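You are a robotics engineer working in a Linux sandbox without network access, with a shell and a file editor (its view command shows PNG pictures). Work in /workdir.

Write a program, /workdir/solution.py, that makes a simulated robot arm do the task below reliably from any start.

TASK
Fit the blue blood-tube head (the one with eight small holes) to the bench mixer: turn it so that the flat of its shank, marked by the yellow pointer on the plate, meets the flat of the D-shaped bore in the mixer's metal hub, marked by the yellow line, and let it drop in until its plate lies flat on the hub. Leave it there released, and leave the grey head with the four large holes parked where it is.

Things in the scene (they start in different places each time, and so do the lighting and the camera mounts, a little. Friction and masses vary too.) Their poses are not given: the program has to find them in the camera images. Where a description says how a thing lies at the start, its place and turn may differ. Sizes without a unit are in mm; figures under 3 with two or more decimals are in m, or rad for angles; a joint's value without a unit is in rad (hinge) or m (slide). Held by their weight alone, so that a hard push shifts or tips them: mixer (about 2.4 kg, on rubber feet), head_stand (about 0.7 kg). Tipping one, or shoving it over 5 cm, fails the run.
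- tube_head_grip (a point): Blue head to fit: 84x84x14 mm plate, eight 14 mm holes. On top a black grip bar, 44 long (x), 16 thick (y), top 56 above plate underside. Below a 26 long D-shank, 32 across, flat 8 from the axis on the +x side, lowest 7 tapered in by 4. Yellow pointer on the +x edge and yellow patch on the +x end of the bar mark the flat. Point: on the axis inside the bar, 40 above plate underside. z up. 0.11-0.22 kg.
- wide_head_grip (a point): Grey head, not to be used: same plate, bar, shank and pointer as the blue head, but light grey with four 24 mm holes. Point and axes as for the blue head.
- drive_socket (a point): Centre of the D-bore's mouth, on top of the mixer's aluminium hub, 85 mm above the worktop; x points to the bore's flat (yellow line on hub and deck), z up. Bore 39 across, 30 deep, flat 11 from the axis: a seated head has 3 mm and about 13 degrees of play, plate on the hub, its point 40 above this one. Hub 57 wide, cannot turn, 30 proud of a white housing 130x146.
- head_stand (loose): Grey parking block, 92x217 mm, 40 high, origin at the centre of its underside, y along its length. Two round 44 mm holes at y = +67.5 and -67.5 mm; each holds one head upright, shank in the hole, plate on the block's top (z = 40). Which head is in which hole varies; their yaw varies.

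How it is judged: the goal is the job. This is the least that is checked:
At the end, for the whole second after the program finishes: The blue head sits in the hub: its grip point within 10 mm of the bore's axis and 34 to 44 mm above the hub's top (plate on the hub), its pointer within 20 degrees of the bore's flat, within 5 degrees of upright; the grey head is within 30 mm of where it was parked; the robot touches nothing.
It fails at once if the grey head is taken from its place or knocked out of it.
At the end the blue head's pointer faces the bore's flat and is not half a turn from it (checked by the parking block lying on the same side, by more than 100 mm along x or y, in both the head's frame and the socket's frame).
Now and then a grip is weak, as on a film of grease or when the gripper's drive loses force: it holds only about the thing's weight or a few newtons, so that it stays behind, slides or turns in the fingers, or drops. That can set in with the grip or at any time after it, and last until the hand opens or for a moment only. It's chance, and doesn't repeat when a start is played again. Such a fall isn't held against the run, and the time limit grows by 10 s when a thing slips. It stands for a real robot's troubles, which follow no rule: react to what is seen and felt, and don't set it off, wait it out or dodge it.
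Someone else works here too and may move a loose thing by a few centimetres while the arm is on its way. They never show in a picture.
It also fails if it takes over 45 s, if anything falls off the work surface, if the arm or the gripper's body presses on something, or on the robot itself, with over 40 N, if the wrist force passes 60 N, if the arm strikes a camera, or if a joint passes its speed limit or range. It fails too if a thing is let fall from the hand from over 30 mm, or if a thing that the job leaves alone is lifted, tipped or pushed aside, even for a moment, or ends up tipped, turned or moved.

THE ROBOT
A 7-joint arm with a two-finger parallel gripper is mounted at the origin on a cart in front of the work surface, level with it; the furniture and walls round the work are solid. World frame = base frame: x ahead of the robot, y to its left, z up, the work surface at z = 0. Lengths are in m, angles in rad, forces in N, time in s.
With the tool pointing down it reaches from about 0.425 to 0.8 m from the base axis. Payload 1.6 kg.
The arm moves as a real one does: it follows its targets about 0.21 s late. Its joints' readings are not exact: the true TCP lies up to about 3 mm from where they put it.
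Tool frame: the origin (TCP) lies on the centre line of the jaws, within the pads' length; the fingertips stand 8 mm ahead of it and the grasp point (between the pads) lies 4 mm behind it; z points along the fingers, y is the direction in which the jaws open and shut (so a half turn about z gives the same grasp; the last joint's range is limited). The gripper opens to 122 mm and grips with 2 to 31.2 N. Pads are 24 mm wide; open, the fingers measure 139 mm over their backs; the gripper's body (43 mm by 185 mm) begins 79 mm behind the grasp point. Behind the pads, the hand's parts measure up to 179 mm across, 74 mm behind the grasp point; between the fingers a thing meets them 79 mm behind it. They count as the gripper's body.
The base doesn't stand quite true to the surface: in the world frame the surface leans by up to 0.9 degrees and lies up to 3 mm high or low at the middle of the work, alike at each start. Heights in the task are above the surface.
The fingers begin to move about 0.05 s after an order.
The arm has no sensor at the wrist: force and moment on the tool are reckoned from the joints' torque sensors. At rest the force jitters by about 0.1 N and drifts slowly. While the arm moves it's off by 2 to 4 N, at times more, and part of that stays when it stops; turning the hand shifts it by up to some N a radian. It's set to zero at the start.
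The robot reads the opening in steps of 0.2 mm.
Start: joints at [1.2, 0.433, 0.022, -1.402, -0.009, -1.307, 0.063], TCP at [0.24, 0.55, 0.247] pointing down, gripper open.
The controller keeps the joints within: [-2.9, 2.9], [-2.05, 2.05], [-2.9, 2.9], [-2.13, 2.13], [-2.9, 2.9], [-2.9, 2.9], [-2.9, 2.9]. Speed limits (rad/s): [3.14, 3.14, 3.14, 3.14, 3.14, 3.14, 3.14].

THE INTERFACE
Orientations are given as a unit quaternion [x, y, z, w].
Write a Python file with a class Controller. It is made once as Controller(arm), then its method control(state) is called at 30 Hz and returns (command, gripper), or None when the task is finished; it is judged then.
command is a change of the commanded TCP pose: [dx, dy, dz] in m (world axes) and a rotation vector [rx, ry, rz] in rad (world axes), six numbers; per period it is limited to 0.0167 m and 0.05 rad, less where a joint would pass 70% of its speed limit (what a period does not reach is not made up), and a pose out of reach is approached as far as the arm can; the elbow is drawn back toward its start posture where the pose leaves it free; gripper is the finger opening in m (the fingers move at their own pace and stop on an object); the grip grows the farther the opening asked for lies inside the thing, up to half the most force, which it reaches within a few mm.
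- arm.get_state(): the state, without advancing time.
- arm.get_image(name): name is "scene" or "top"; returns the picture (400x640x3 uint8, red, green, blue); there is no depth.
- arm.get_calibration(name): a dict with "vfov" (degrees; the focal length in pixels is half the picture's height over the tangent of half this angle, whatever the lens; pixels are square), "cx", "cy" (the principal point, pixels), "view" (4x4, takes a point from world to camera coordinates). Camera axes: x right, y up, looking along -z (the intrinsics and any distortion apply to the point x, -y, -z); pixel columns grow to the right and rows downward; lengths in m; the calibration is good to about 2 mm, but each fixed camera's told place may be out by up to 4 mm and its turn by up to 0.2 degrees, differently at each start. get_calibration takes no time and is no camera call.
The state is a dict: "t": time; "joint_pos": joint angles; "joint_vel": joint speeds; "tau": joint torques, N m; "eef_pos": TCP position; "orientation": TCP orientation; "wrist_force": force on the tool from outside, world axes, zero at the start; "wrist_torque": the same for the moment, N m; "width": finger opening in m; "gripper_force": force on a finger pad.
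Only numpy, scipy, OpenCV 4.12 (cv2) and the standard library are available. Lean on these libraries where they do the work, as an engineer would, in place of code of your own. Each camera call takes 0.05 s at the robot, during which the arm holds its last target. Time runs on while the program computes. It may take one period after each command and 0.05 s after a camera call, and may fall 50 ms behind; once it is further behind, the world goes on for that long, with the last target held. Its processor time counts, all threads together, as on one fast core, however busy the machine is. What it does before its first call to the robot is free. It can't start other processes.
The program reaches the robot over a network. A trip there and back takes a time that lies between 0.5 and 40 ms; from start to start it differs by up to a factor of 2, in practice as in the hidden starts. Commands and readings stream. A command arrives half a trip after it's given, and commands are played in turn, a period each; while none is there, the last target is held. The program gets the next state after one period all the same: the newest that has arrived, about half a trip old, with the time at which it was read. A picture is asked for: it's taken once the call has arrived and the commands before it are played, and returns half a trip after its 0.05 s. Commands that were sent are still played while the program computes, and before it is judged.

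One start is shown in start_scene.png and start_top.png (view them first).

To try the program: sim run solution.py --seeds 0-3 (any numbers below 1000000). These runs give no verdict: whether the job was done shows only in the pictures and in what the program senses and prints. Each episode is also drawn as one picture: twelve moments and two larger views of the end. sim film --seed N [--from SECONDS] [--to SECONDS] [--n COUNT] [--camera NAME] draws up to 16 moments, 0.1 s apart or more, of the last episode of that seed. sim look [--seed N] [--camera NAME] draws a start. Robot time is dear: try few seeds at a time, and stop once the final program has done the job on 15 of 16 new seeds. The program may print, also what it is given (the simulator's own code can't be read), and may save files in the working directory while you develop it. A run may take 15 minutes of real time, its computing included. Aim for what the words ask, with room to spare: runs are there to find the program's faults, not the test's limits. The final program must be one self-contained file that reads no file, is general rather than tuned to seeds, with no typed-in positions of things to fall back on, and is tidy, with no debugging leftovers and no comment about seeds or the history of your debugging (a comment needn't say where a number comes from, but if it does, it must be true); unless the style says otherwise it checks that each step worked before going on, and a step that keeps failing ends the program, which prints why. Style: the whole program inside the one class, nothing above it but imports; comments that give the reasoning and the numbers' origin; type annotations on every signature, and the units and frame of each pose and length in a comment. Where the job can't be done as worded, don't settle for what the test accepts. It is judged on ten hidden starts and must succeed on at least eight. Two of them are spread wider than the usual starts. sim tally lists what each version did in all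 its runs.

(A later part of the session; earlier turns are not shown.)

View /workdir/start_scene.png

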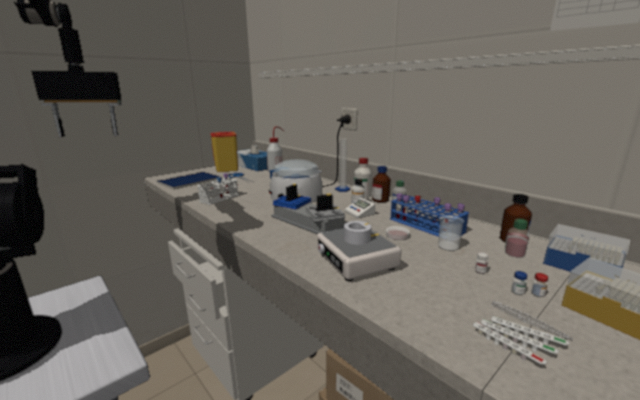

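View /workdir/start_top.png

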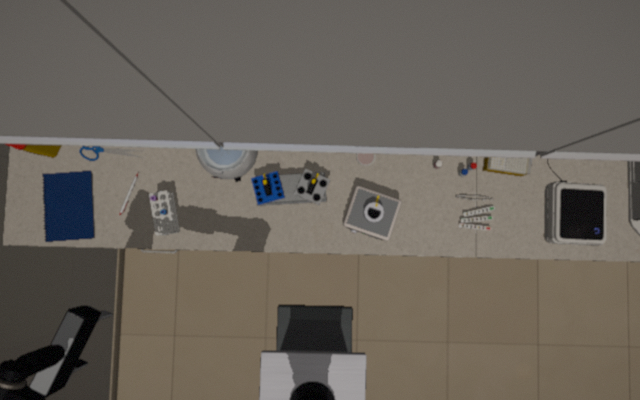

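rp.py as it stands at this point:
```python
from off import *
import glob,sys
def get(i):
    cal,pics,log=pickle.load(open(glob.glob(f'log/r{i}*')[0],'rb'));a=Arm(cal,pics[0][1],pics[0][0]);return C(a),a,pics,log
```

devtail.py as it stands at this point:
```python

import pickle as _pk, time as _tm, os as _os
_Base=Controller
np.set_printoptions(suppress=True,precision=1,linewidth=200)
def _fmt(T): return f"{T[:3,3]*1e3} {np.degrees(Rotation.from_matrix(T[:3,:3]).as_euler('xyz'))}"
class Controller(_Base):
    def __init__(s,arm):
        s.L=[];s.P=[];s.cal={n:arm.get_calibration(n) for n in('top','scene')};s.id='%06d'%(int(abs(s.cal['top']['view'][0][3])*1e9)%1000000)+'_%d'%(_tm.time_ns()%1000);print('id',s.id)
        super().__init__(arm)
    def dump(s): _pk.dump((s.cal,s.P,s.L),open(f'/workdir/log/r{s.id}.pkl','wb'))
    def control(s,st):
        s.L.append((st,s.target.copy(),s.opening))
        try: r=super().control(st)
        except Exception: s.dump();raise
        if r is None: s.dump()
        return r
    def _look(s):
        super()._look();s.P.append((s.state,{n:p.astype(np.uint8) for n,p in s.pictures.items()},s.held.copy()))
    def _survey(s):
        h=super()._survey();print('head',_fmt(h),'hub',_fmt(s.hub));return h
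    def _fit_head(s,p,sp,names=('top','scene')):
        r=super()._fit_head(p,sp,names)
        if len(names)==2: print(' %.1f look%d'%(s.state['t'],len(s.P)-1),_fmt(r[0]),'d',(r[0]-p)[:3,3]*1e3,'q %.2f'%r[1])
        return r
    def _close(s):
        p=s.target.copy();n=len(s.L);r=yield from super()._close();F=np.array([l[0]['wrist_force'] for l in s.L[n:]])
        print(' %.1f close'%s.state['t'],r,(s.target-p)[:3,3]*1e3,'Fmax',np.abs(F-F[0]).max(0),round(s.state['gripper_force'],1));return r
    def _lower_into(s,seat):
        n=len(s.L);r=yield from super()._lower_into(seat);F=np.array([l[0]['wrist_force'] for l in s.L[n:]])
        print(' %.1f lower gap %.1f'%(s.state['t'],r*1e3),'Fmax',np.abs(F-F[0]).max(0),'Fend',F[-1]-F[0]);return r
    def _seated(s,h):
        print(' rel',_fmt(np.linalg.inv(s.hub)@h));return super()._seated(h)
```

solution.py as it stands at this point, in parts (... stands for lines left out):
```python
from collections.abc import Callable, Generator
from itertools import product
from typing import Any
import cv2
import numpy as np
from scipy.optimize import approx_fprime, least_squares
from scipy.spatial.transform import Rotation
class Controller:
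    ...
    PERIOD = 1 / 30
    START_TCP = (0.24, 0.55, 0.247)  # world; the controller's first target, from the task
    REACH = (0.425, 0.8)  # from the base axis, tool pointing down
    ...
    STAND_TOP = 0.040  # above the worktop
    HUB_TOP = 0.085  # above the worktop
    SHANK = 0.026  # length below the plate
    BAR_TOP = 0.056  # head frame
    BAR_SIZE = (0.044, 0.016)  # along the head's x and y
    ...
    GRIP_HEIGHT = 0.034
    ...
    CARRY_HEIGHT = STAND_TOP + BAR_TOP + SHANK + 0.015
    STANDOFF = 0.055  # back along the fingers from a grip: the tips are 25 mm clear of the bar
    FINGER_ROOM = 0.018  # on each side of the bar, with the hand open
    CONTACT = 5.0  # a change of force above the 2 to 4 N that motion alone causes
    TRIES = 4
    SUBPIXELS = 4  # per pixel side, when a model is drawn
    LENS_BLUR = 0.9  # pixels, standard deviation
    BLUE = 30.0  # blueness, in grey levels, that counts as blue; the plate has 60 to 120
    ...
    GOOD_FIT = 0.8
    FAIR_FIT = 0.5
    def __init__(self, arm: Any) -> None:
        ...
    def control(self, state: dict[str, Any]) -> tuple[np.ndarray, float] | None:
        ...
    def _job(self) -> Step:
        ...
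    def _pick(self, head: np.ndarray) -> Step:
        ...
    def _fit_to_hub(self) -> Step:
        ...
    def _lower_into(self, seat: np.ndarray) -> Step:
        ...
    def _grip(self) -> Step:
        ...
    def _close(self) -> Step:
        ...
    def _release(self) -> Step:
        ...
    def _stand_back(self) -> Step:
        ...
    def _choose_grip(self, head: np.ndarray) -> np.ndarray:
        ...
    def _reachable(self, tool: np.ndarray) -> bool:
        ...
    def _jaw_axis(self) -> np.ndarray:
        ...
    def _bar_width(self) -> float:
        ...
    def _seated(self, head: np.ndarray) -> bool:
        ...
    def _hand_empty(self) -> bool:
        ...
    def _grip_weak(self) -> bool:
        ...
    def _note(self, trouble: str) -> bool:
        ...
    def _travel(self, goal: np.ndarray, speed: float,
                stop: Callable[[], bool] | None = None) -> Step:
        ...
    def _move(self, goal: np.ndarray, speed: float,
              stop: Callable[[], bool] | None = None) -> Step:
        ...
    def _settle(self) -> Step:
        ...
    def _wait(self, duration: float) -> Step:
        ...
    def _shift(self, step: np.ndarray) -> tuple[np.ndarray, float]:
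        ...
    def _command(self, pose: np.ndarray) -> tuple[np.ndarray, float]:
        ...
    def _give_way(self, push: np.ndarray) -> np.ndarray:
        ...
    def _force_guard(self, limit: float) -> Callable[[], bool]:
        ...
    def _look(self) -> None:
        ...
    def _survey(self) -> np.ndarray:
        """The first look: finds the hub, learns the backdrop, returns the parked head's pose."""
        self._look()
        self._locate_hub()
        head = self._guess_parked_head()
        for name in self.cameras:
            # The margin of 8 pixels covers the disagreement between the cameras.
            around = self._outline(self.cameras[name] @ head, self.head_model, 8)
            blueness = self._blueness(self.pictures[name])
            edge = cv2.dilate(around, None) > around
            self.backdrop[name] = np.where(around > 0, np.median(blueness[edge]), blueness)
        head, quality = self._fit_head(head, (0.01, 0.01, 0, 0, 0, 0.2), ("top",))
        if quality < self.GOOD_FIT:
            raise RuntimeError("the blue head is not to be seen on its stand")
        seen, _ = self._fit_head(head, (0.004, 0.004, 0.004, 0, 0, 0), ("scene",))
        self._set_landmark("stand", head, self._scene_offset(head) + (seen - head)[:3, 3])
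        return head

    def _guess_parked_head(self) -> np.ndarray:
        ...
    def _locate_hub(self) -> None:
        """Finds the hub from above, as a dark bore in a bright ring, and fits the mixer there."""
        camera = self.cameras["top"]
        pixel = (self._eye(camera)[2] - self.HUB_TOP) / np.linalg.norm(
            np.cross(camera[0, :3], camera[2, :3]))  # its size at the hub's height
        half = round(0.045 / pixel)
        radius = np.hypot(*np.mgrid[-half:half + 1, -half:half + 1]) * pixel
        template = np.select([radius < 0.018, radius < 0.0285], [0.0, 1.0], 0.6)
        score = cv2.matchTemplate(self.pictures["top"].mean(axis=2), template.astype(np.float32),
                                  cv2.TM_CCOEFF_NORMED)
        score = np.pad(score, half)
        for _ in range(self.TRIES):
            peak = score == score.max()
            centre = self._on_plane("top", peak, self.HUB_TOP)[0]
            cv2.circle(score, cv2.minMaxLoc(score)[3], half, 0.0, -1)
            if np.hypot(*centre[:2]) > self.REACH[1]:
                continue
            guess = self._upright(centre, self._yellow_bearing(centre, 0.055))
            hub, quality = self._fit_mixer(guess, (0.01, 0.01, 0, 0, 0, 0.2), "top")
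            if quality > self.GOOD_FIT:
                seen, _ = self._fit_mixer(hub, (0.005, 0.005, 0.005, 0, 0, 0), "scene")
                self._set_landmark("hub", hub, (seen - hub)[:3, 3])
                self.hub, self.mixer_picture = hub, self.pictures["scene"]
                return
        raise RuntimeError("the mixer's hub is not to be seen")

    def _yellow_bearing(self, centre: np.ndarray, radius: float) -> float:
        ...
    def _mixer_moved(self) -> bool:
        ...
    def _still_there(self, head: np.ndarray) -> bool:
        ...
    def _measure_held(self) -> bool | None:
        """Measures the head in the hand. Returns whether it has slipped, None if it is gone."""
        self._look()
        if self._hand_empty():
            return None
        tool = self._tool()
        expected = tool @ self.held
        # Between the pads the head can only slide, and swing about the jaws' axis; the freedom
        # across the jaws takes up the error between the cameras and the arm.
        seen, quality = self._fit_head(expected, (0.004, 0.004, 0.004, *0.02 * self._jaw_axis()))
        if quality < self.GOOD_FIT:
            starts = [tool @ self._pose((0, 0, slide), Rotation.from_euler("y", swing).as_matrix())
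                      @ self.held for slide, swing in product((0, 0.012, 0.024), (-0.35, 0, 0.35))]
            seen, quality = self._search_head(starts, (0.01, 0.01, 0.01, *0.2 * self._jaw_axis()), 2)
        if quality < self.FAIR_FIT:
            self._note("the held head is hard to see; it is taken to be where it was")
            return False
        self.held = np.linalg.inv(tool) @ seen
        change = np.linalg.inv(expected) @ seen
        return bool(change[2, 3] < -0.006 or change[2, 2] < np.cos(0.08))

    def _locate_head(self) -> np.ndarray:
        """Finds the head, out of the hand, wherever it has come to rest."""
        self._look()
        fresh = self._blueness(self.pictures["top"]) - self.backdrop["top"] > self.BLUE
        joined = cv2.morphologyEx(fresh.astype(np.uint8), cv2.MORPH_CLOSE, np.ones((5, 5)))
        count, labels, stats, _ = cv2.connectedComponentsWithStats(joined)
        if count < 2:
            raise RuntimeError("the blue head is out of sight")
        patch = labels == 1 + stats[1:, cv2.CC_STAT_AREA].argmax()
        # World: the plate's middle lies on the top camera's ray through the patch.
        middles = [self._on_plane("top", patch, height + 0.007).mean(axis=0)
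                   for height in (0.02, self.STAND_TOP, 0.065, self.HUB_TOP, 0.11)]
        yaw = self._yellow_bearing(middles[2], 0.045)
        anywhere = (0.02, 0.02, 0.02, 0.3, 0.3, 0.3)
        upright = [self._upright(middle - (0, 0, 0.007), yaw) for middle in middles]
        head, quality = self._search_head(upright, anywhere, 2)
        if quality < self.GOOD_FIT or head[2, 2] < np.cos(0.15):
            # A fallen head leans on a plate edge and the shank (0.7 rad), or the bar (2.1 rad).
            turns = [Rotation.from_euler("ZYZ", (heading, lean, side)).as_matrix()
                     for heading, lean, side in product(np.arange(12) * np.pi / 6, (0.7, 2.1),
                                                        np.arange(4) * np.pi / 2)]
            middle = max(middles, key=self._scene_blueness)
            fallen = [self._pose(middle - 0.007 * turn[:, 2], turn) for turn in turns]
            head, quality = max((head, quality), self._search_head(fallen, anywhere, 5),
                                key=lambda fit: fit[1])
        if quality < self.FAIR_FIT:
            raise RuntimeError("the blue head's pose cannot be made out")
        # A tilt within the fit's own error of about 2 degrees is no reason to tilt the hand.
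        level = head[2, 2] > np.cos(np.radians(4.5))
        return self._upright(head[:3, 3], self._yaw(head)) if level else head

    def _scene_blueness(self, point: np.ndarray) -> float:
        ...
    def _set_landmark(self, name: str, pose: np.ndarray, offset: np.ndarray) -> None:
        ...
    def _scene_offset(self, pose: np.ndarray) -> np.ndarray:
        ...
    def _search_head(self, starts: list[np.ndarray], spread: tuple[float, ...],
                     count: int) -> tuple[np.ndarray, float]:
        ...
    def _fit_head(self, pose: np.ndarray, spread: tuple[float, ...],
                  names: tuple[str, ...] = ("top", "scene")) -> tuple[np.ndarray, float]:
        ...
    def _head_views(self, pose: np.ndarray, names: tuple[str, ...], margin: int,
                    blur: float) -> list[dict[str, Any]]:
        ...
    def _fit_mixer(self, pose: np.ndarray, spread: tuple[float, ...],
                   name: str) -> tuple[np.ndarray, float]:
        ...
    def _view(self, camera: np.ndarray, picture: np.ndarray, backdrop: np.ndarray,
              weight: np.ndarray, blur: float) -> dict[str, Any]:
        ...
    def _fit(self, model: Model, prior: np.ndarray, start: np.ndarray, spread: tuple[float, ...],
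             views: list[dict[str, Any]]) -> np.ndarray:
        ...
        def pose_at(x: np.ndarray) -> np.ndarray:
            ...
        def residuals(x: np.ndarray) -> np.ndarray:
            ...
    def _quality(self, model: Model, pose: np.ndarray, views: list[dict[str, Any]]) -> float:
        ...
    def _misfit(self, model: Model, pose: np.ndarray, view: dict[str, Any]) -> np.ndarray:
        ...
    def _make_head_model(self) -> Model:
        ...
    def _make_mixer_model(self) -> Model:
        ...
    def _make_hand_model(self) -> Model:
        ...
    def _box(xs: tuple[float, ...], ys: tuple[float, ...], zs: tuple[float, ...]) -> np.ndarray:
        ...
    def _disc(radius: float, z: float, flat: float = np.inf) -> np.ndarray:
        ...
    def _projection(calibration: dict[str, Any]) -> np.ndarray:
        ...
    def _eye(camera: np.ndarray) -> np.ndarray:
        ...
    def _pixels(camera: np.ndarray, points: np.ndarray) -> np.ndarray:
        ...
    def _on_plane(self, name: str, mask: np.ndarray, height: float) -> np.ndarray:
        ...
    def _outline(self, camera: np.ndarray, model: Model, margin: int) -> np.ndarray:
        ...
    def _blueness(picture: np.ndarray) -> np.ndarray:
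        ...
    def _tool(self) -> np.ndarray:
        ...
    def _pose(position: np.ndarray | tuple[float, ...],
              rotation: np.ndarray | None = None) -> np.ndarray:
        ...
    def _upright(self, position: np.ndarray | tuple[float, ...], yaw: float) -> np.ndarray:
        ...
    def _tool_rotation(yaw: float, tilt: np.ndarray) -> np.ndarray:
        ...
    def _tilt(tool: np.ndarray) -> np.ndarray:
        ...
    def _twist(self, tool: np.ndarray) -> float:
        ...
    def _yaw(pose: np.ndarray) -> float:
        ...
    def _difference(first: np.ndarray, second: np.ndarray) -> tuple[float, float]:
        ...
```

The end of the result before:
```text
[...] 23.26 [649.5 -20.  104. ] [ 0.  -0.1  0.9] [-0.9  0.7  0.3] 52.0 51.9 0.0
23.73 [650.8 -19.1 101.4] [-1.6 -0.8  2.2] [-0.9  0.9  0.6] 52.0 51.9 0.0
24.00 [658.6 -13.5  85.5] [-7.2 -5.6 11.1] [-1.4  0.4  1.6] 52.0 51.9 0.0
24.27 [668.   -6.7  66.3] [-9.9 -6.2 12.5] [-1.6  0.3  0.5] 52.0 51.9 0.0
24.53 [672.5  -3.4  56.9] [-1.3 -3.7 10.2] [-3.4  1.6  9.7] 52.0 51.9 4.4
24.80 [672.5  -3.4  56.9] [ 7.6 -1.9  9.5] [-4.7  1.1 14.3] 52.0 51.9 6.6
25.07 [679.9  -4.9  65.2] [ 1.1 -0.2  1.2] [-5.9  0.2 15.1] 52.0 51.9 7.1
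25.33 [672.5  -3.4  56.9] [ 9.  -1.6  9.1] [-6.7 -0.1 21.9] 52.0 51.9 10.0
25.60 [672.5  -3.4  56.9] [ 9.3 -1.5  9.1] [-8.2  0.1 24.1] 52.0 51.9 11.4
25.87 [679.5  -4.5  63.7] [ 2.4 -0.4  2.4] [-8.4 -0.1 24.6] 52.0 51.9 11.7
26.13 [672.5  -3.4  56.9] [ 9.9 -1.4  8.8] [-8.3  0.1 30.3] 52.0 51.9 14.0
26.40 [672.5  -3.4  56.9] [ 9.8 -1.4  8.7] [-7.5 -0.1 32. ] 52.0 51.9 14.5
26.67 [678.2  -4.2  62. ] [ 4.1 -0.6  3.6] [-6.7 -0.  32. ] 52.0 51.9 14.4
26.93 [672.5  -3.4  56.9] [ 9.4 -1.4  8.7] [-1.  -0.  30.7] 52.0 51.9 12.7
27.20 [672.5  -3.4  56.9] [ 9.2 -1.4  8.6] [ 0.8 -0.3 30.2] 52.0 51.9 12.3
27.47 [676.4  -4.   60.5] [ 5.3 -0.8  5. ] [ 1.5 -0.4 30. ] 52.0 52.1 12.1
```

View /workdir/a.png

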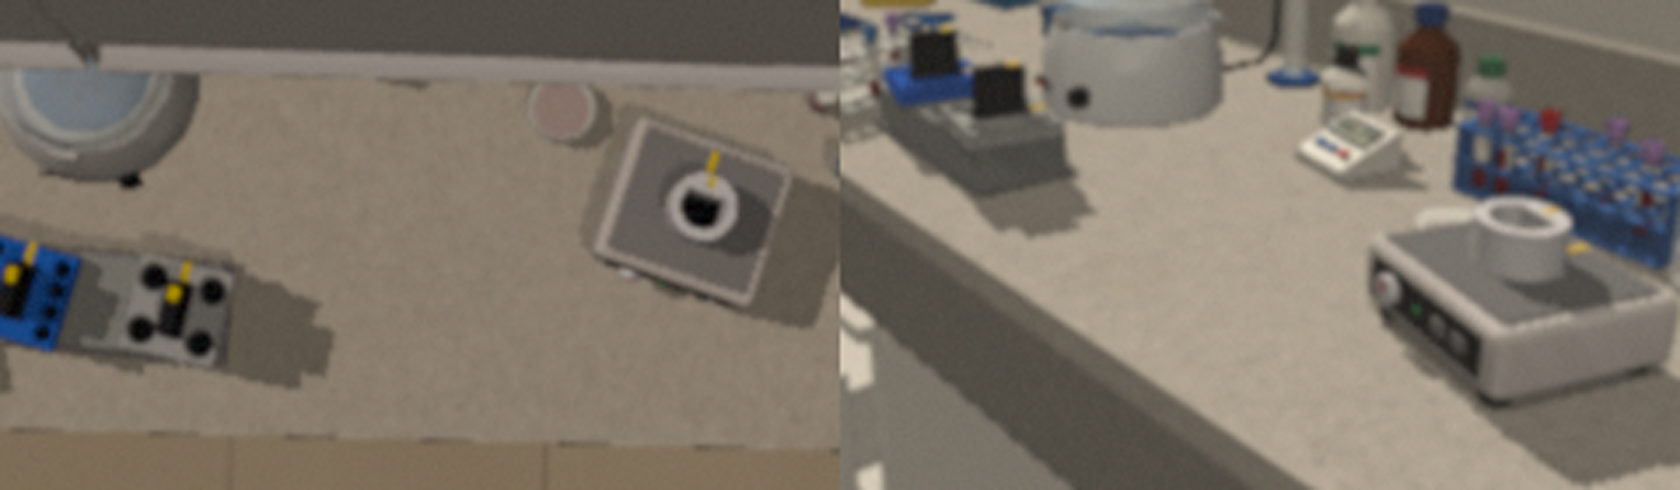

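```bash
cd /workdir; python3 - <<'E'
s=open('solution.py').read()
def rep(a,b):
    global s
    assert s.count(a)==1,a
    s=s.replace(a,b)
rep('''        if quality < self.GOOD_FIT:
            raise RuntimeError("the blue head is not''','''        if quality < self.FAIR_FIT:
            raise RuntimeError("the blue head is not''')
rep("            if quality > self.GOOD_FIT:\n                seen","            if quality > self.FAIR_FIT:\n                seen")
open('solution.py','w').write(s)
E
cat > fall.py <<'E'
from rp import *
import time
o=[]
for i,k in (('212746_218',4),('101658_43',7),('212746_913',4),('046813_259',4),('046813_259',7),('035666_956',4)):
    c,a,pics,log=get(i);c.verbose=False;c._survey();a.st,a.ims=pics[k][:2];c.verbose=True;print(i);t=time.process_time()
    h=c._locate_head();print(' ->',fmt(h),'tilt',np.degrees(np.arccos(h[2,2])),time.process_time()-t)
    o.append(np.hstack([overlay(c,m,h,n,29,5) for n in('top','scene') for m in([],c.head_model)]))
cv2.imwrite('a.png',np.vstack(o))
E
OMP_NUM_THREADS=1 python3 fall.py
```

View /workdir/a.png

```text
212746_218
   head ('top', 'scene') [665.1  61.   10.1] [ -8.8  11.9 -40.3] d [-6.7  7.2 -9.9] q 0.654 t 0.19
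   head ('top', 'scene') [668.2  53.5  32.8] [ -1.9  52.2 -38.1] d [-1.4  0.2 -7.2] q 0.953 t 0.24
   head ('top', 'scene') [668.5  53.4  32.8] [ -51.6   -1.4 -127.2] d [ 0.6 -2.6 11.1] q 0.948 t 0.23
 -> [668.2  53.5  32.8] [ -1.9  52.2 -38.1] tilt 52.180604735541216 0.9102521750000001
101658_43
   head ('top', 'scene') [557.1 -81.   55.7] [ 1.9 -3.7 89.4] d [-0.6 12.2 -9.3] q 0.780 t 0.19
   head ('top', 'scene') [556.4 -81.2  55.4] [ 1.7 -2.9 91.1] d [-2.2 13.8 15.4] q 0.788 t 0.26
   head ('top', 'scene') [559.9 -93.1  25.8] [-40.7  -1.1  -1.1] d [  1.3   6.5 -15.8] q 0.962 t 0.23
 -> [559.9 -93.1  25.8] [-40.7  -1.1  -1.1] tilt 40.74655169174204 0.8884138239999997
Traceback (most recent call last):
  File "/workdir/fall.py", line 5, in <module>
    c,a,pics,log=get(i);c.verbose=False;c._survey();a.st,a.ims=pics[k][:2];c.verbose=True;print(i);t=time.process_time()
                 ~~~^^^
  File "/workdir/rp.py", line 4, in get
    cal,pics,log=pickle.load(open(glob.glob(f'log/r{i}*')[0],'rb'));a=Arm(cal,pics[0][1],pics[0][0]);return C(a),a,pics,log
                                  ~~~~~~~~~~~~~~~~~~~~~~~^^^
IndexError: list index out of range
```

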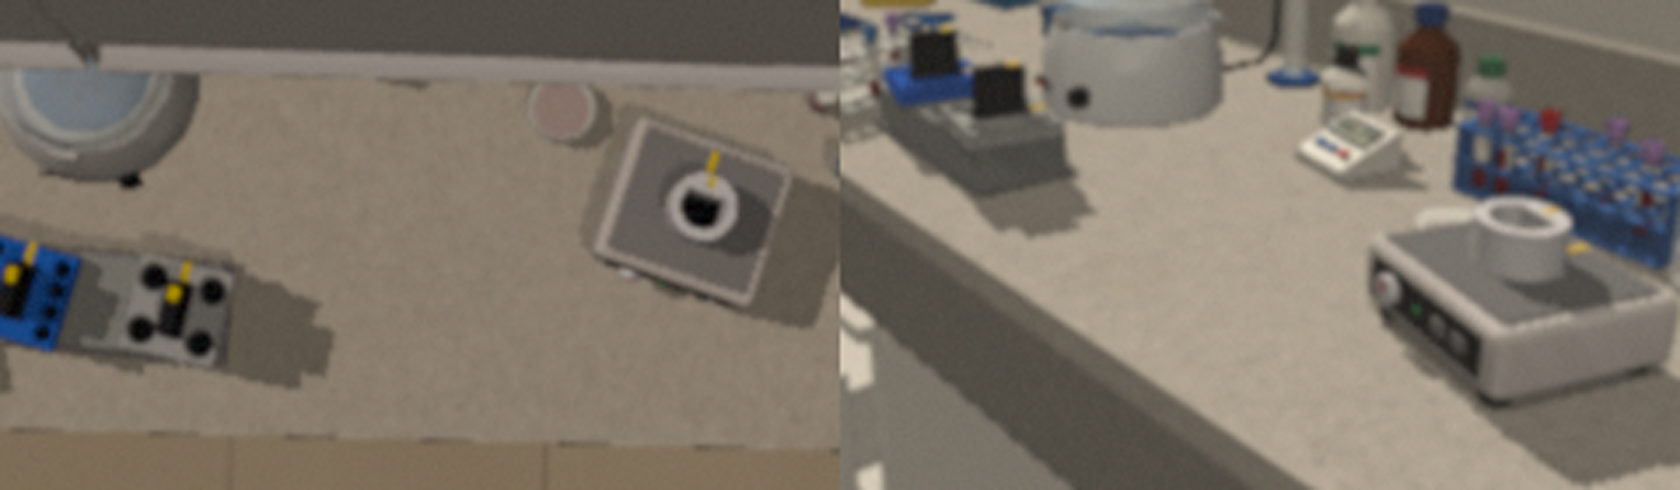

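```bash
cd /workdir; sed -i "s/('212746_913',4),//" fall.py; sed -i 's/        if r is None: s.dump()/        if r is None or 44.5<st["t"]<44.55: s.dump()/' devtail.py; OMP_NUM_THREADS=1 python3 fall.py
```

View /workdir/a.png

```text
212746_218
   head ('top', 'scene') [665.1  61.   10.1] [ -8.8  11.9 -40.3] d [-6.7  7.2 -9.9] q 0.654 t 0.20
   head ('top', 'scene') [668.2  53.5  32.8] [ -1.9  52.2 -38.1] d [-1.4  0.2 -7.2] q 0.953 t 0.26
   head ('top', 'scene') [668.5  53.4  32.8] [ -51.6   -1.4 -127.2] d [ 0.6 -2.6 11.1] q 0.948 t 0.25
 -> [668.2  53.5  32.8] [ -1.9  52.2 -38.1] tilt 52.180604735541216 0.974290683
101658_43
   head ('top', 'scene') [557.1 -81.   55.7] [ 1.9 -3.7 89.4] d [-0.6 12.2 -9.3] q 0.780 t 0.24
   head ('top', 'scene') [556.4 -81.2  55.4] [ 1.7 -2.9 91.1] d [-2.2 13.8 15.4] q 0.788 t 0.33
   head ('top', 'scene') [559.9 -93.1  25.8] [-40.7  -1.1  -1.1] d [  1.3   6.5 -15.8] q 0.962 t 0.25
 -> [559.9 -93.1  25.8] [-40.7  -1.1  -1.1] tilt 40.74655169174204 1.1373268559999996
046813_259
   head ('top', 'scene') [693.2  10.5  28.9] [  2.7 -26.9  64.7] d [-15.6  -3.3   8.9] q 0.780 t 0.19
   head ('top', 'scene') [691.9  13.3  34.1] [11.9 14.5 48.6] d [-14.1  -0.4  -5.9] q 0.788 t 0.27
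   head ('top', 'scene') [701.4   3.7  46.3] [-27.5  43.3 171.1] d [ -8.5 -12.3   4.7] q 0.729 t 0.24
   head ('top', 'scene') [712.2  37.7  34.8] [ 20.4 -25.4  24.2] d [ 2.3 21.7 -6.8] q 0.626 t 0.16
   head ('top', 'scene') [696.7   9.   33.4] [   2.5   35.7 -114.1] d [-11.6  -8.7  -8.3] q 0.913 t 0.22
   head ('top', 'scene') [705.5  20.2  26.5] [  1.7 -31.8  62.3] d [ -2.8   2.6 -15.1] q 0.865 t 0.35
   head ('top', 'scene') [695.4  18.8  24.9] [ -10.3    3.7 -152.1] d [-15.1   5.  -16.8] q 0.835 t 0.48
 -> [696.7   9.   33.4] [   2.5   35.7 -114.1] tilt 35.81643798811942 2.2172206380000006
046813_259
   head ('top', 'scene') [680.9  -0.6  48.4] [14.6 -1.7 31.7] d [-3.6 -1.6  8.4] q 0.822 t 0.23
   head ('top', 'scene') [687.9  -0.6  22.9] [ -3.9 -12.   27.9] d [ 0.9 -1.5  2.9] q 0.839 t 0.20
   head ('top', 'scene') [668.2  -9.3  41.9] [-2.5 67.7 27.1] d [-12.4  -8.2   0.3] q 0.890 t 0.24
   head ('top', 'scene') [692.4  17.5  30.3] [ 17.6 -32.8  20.6] d [  3.9  14.2 -11.3] q 0.843 t 0.21
   head ('top', 'scene') [671.3  -8.4  49.6] [  -6.2  -38.7 -140.9] d [-9.3 -7.2  8. ] q 0.779 t 0.21
   head ('top', 'scene') [699.9  11.7  46.1] [  -3.8   29.  -154.2] d [11.4  8.4  4.4] q 0.821 t 0.26
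   head ('top', 'scene') [682.8  -2.   44.4] [177.1 -77.5 117.3] d [-4.8  2.1 -6.1] q 0.743 t 0.12
 -> [668.2  -9.3  41.9] [-2.5 67.7 27.1] tilt 67.71409523731047 1.7305710090000002
035666_956
   head ('top', 'scene') [675.1 -40.2  27.8] [-3.7 17.2 80. ] d [  2.6   2.  -12.2] q 0.675 t 0.39
   head ('top', 'scene') [670.7 -32.4  50.8] [ 6.5  5.8 80.6] d [  1.2   8.7 -14.2] q 0.654 t 0.40
   head ('top', 'scene') [677.2 -32.3  31.5] [-179.9  -46.8 -105.6] d [-0.7  5.5  1. ] q 0.802 t 0.38
   head ('top', 'scene') [677.4 -31.9  30.6] [132.5  -0.4 -15.5] d [-0.6  5.8  0.1] q 0.782 t 0.24
   head ('top', 'scene') [677.3 -32.1  28.5] [-129.4   -0.3  164.7] d [-0.6  5.6 -2. ] q 0.777 t 0.32
   head ('top', 'scene') [674.8 -40.8  25.3] [-40.1  -1.5 -13. ] d [-0.1  6.7  3.6] q 0.919 t 0.23
   head ('top', 'scene') [677.5 -31.8  31.3] [179.7  46.9  74.3] d [-0.5  6.   0.7] q 0.787 t 0.29
 -> [674.8 -40.8  25.3] [-40.1  -1.5 -13. ] tilt 40.10527847690736 2.568235810000001
```

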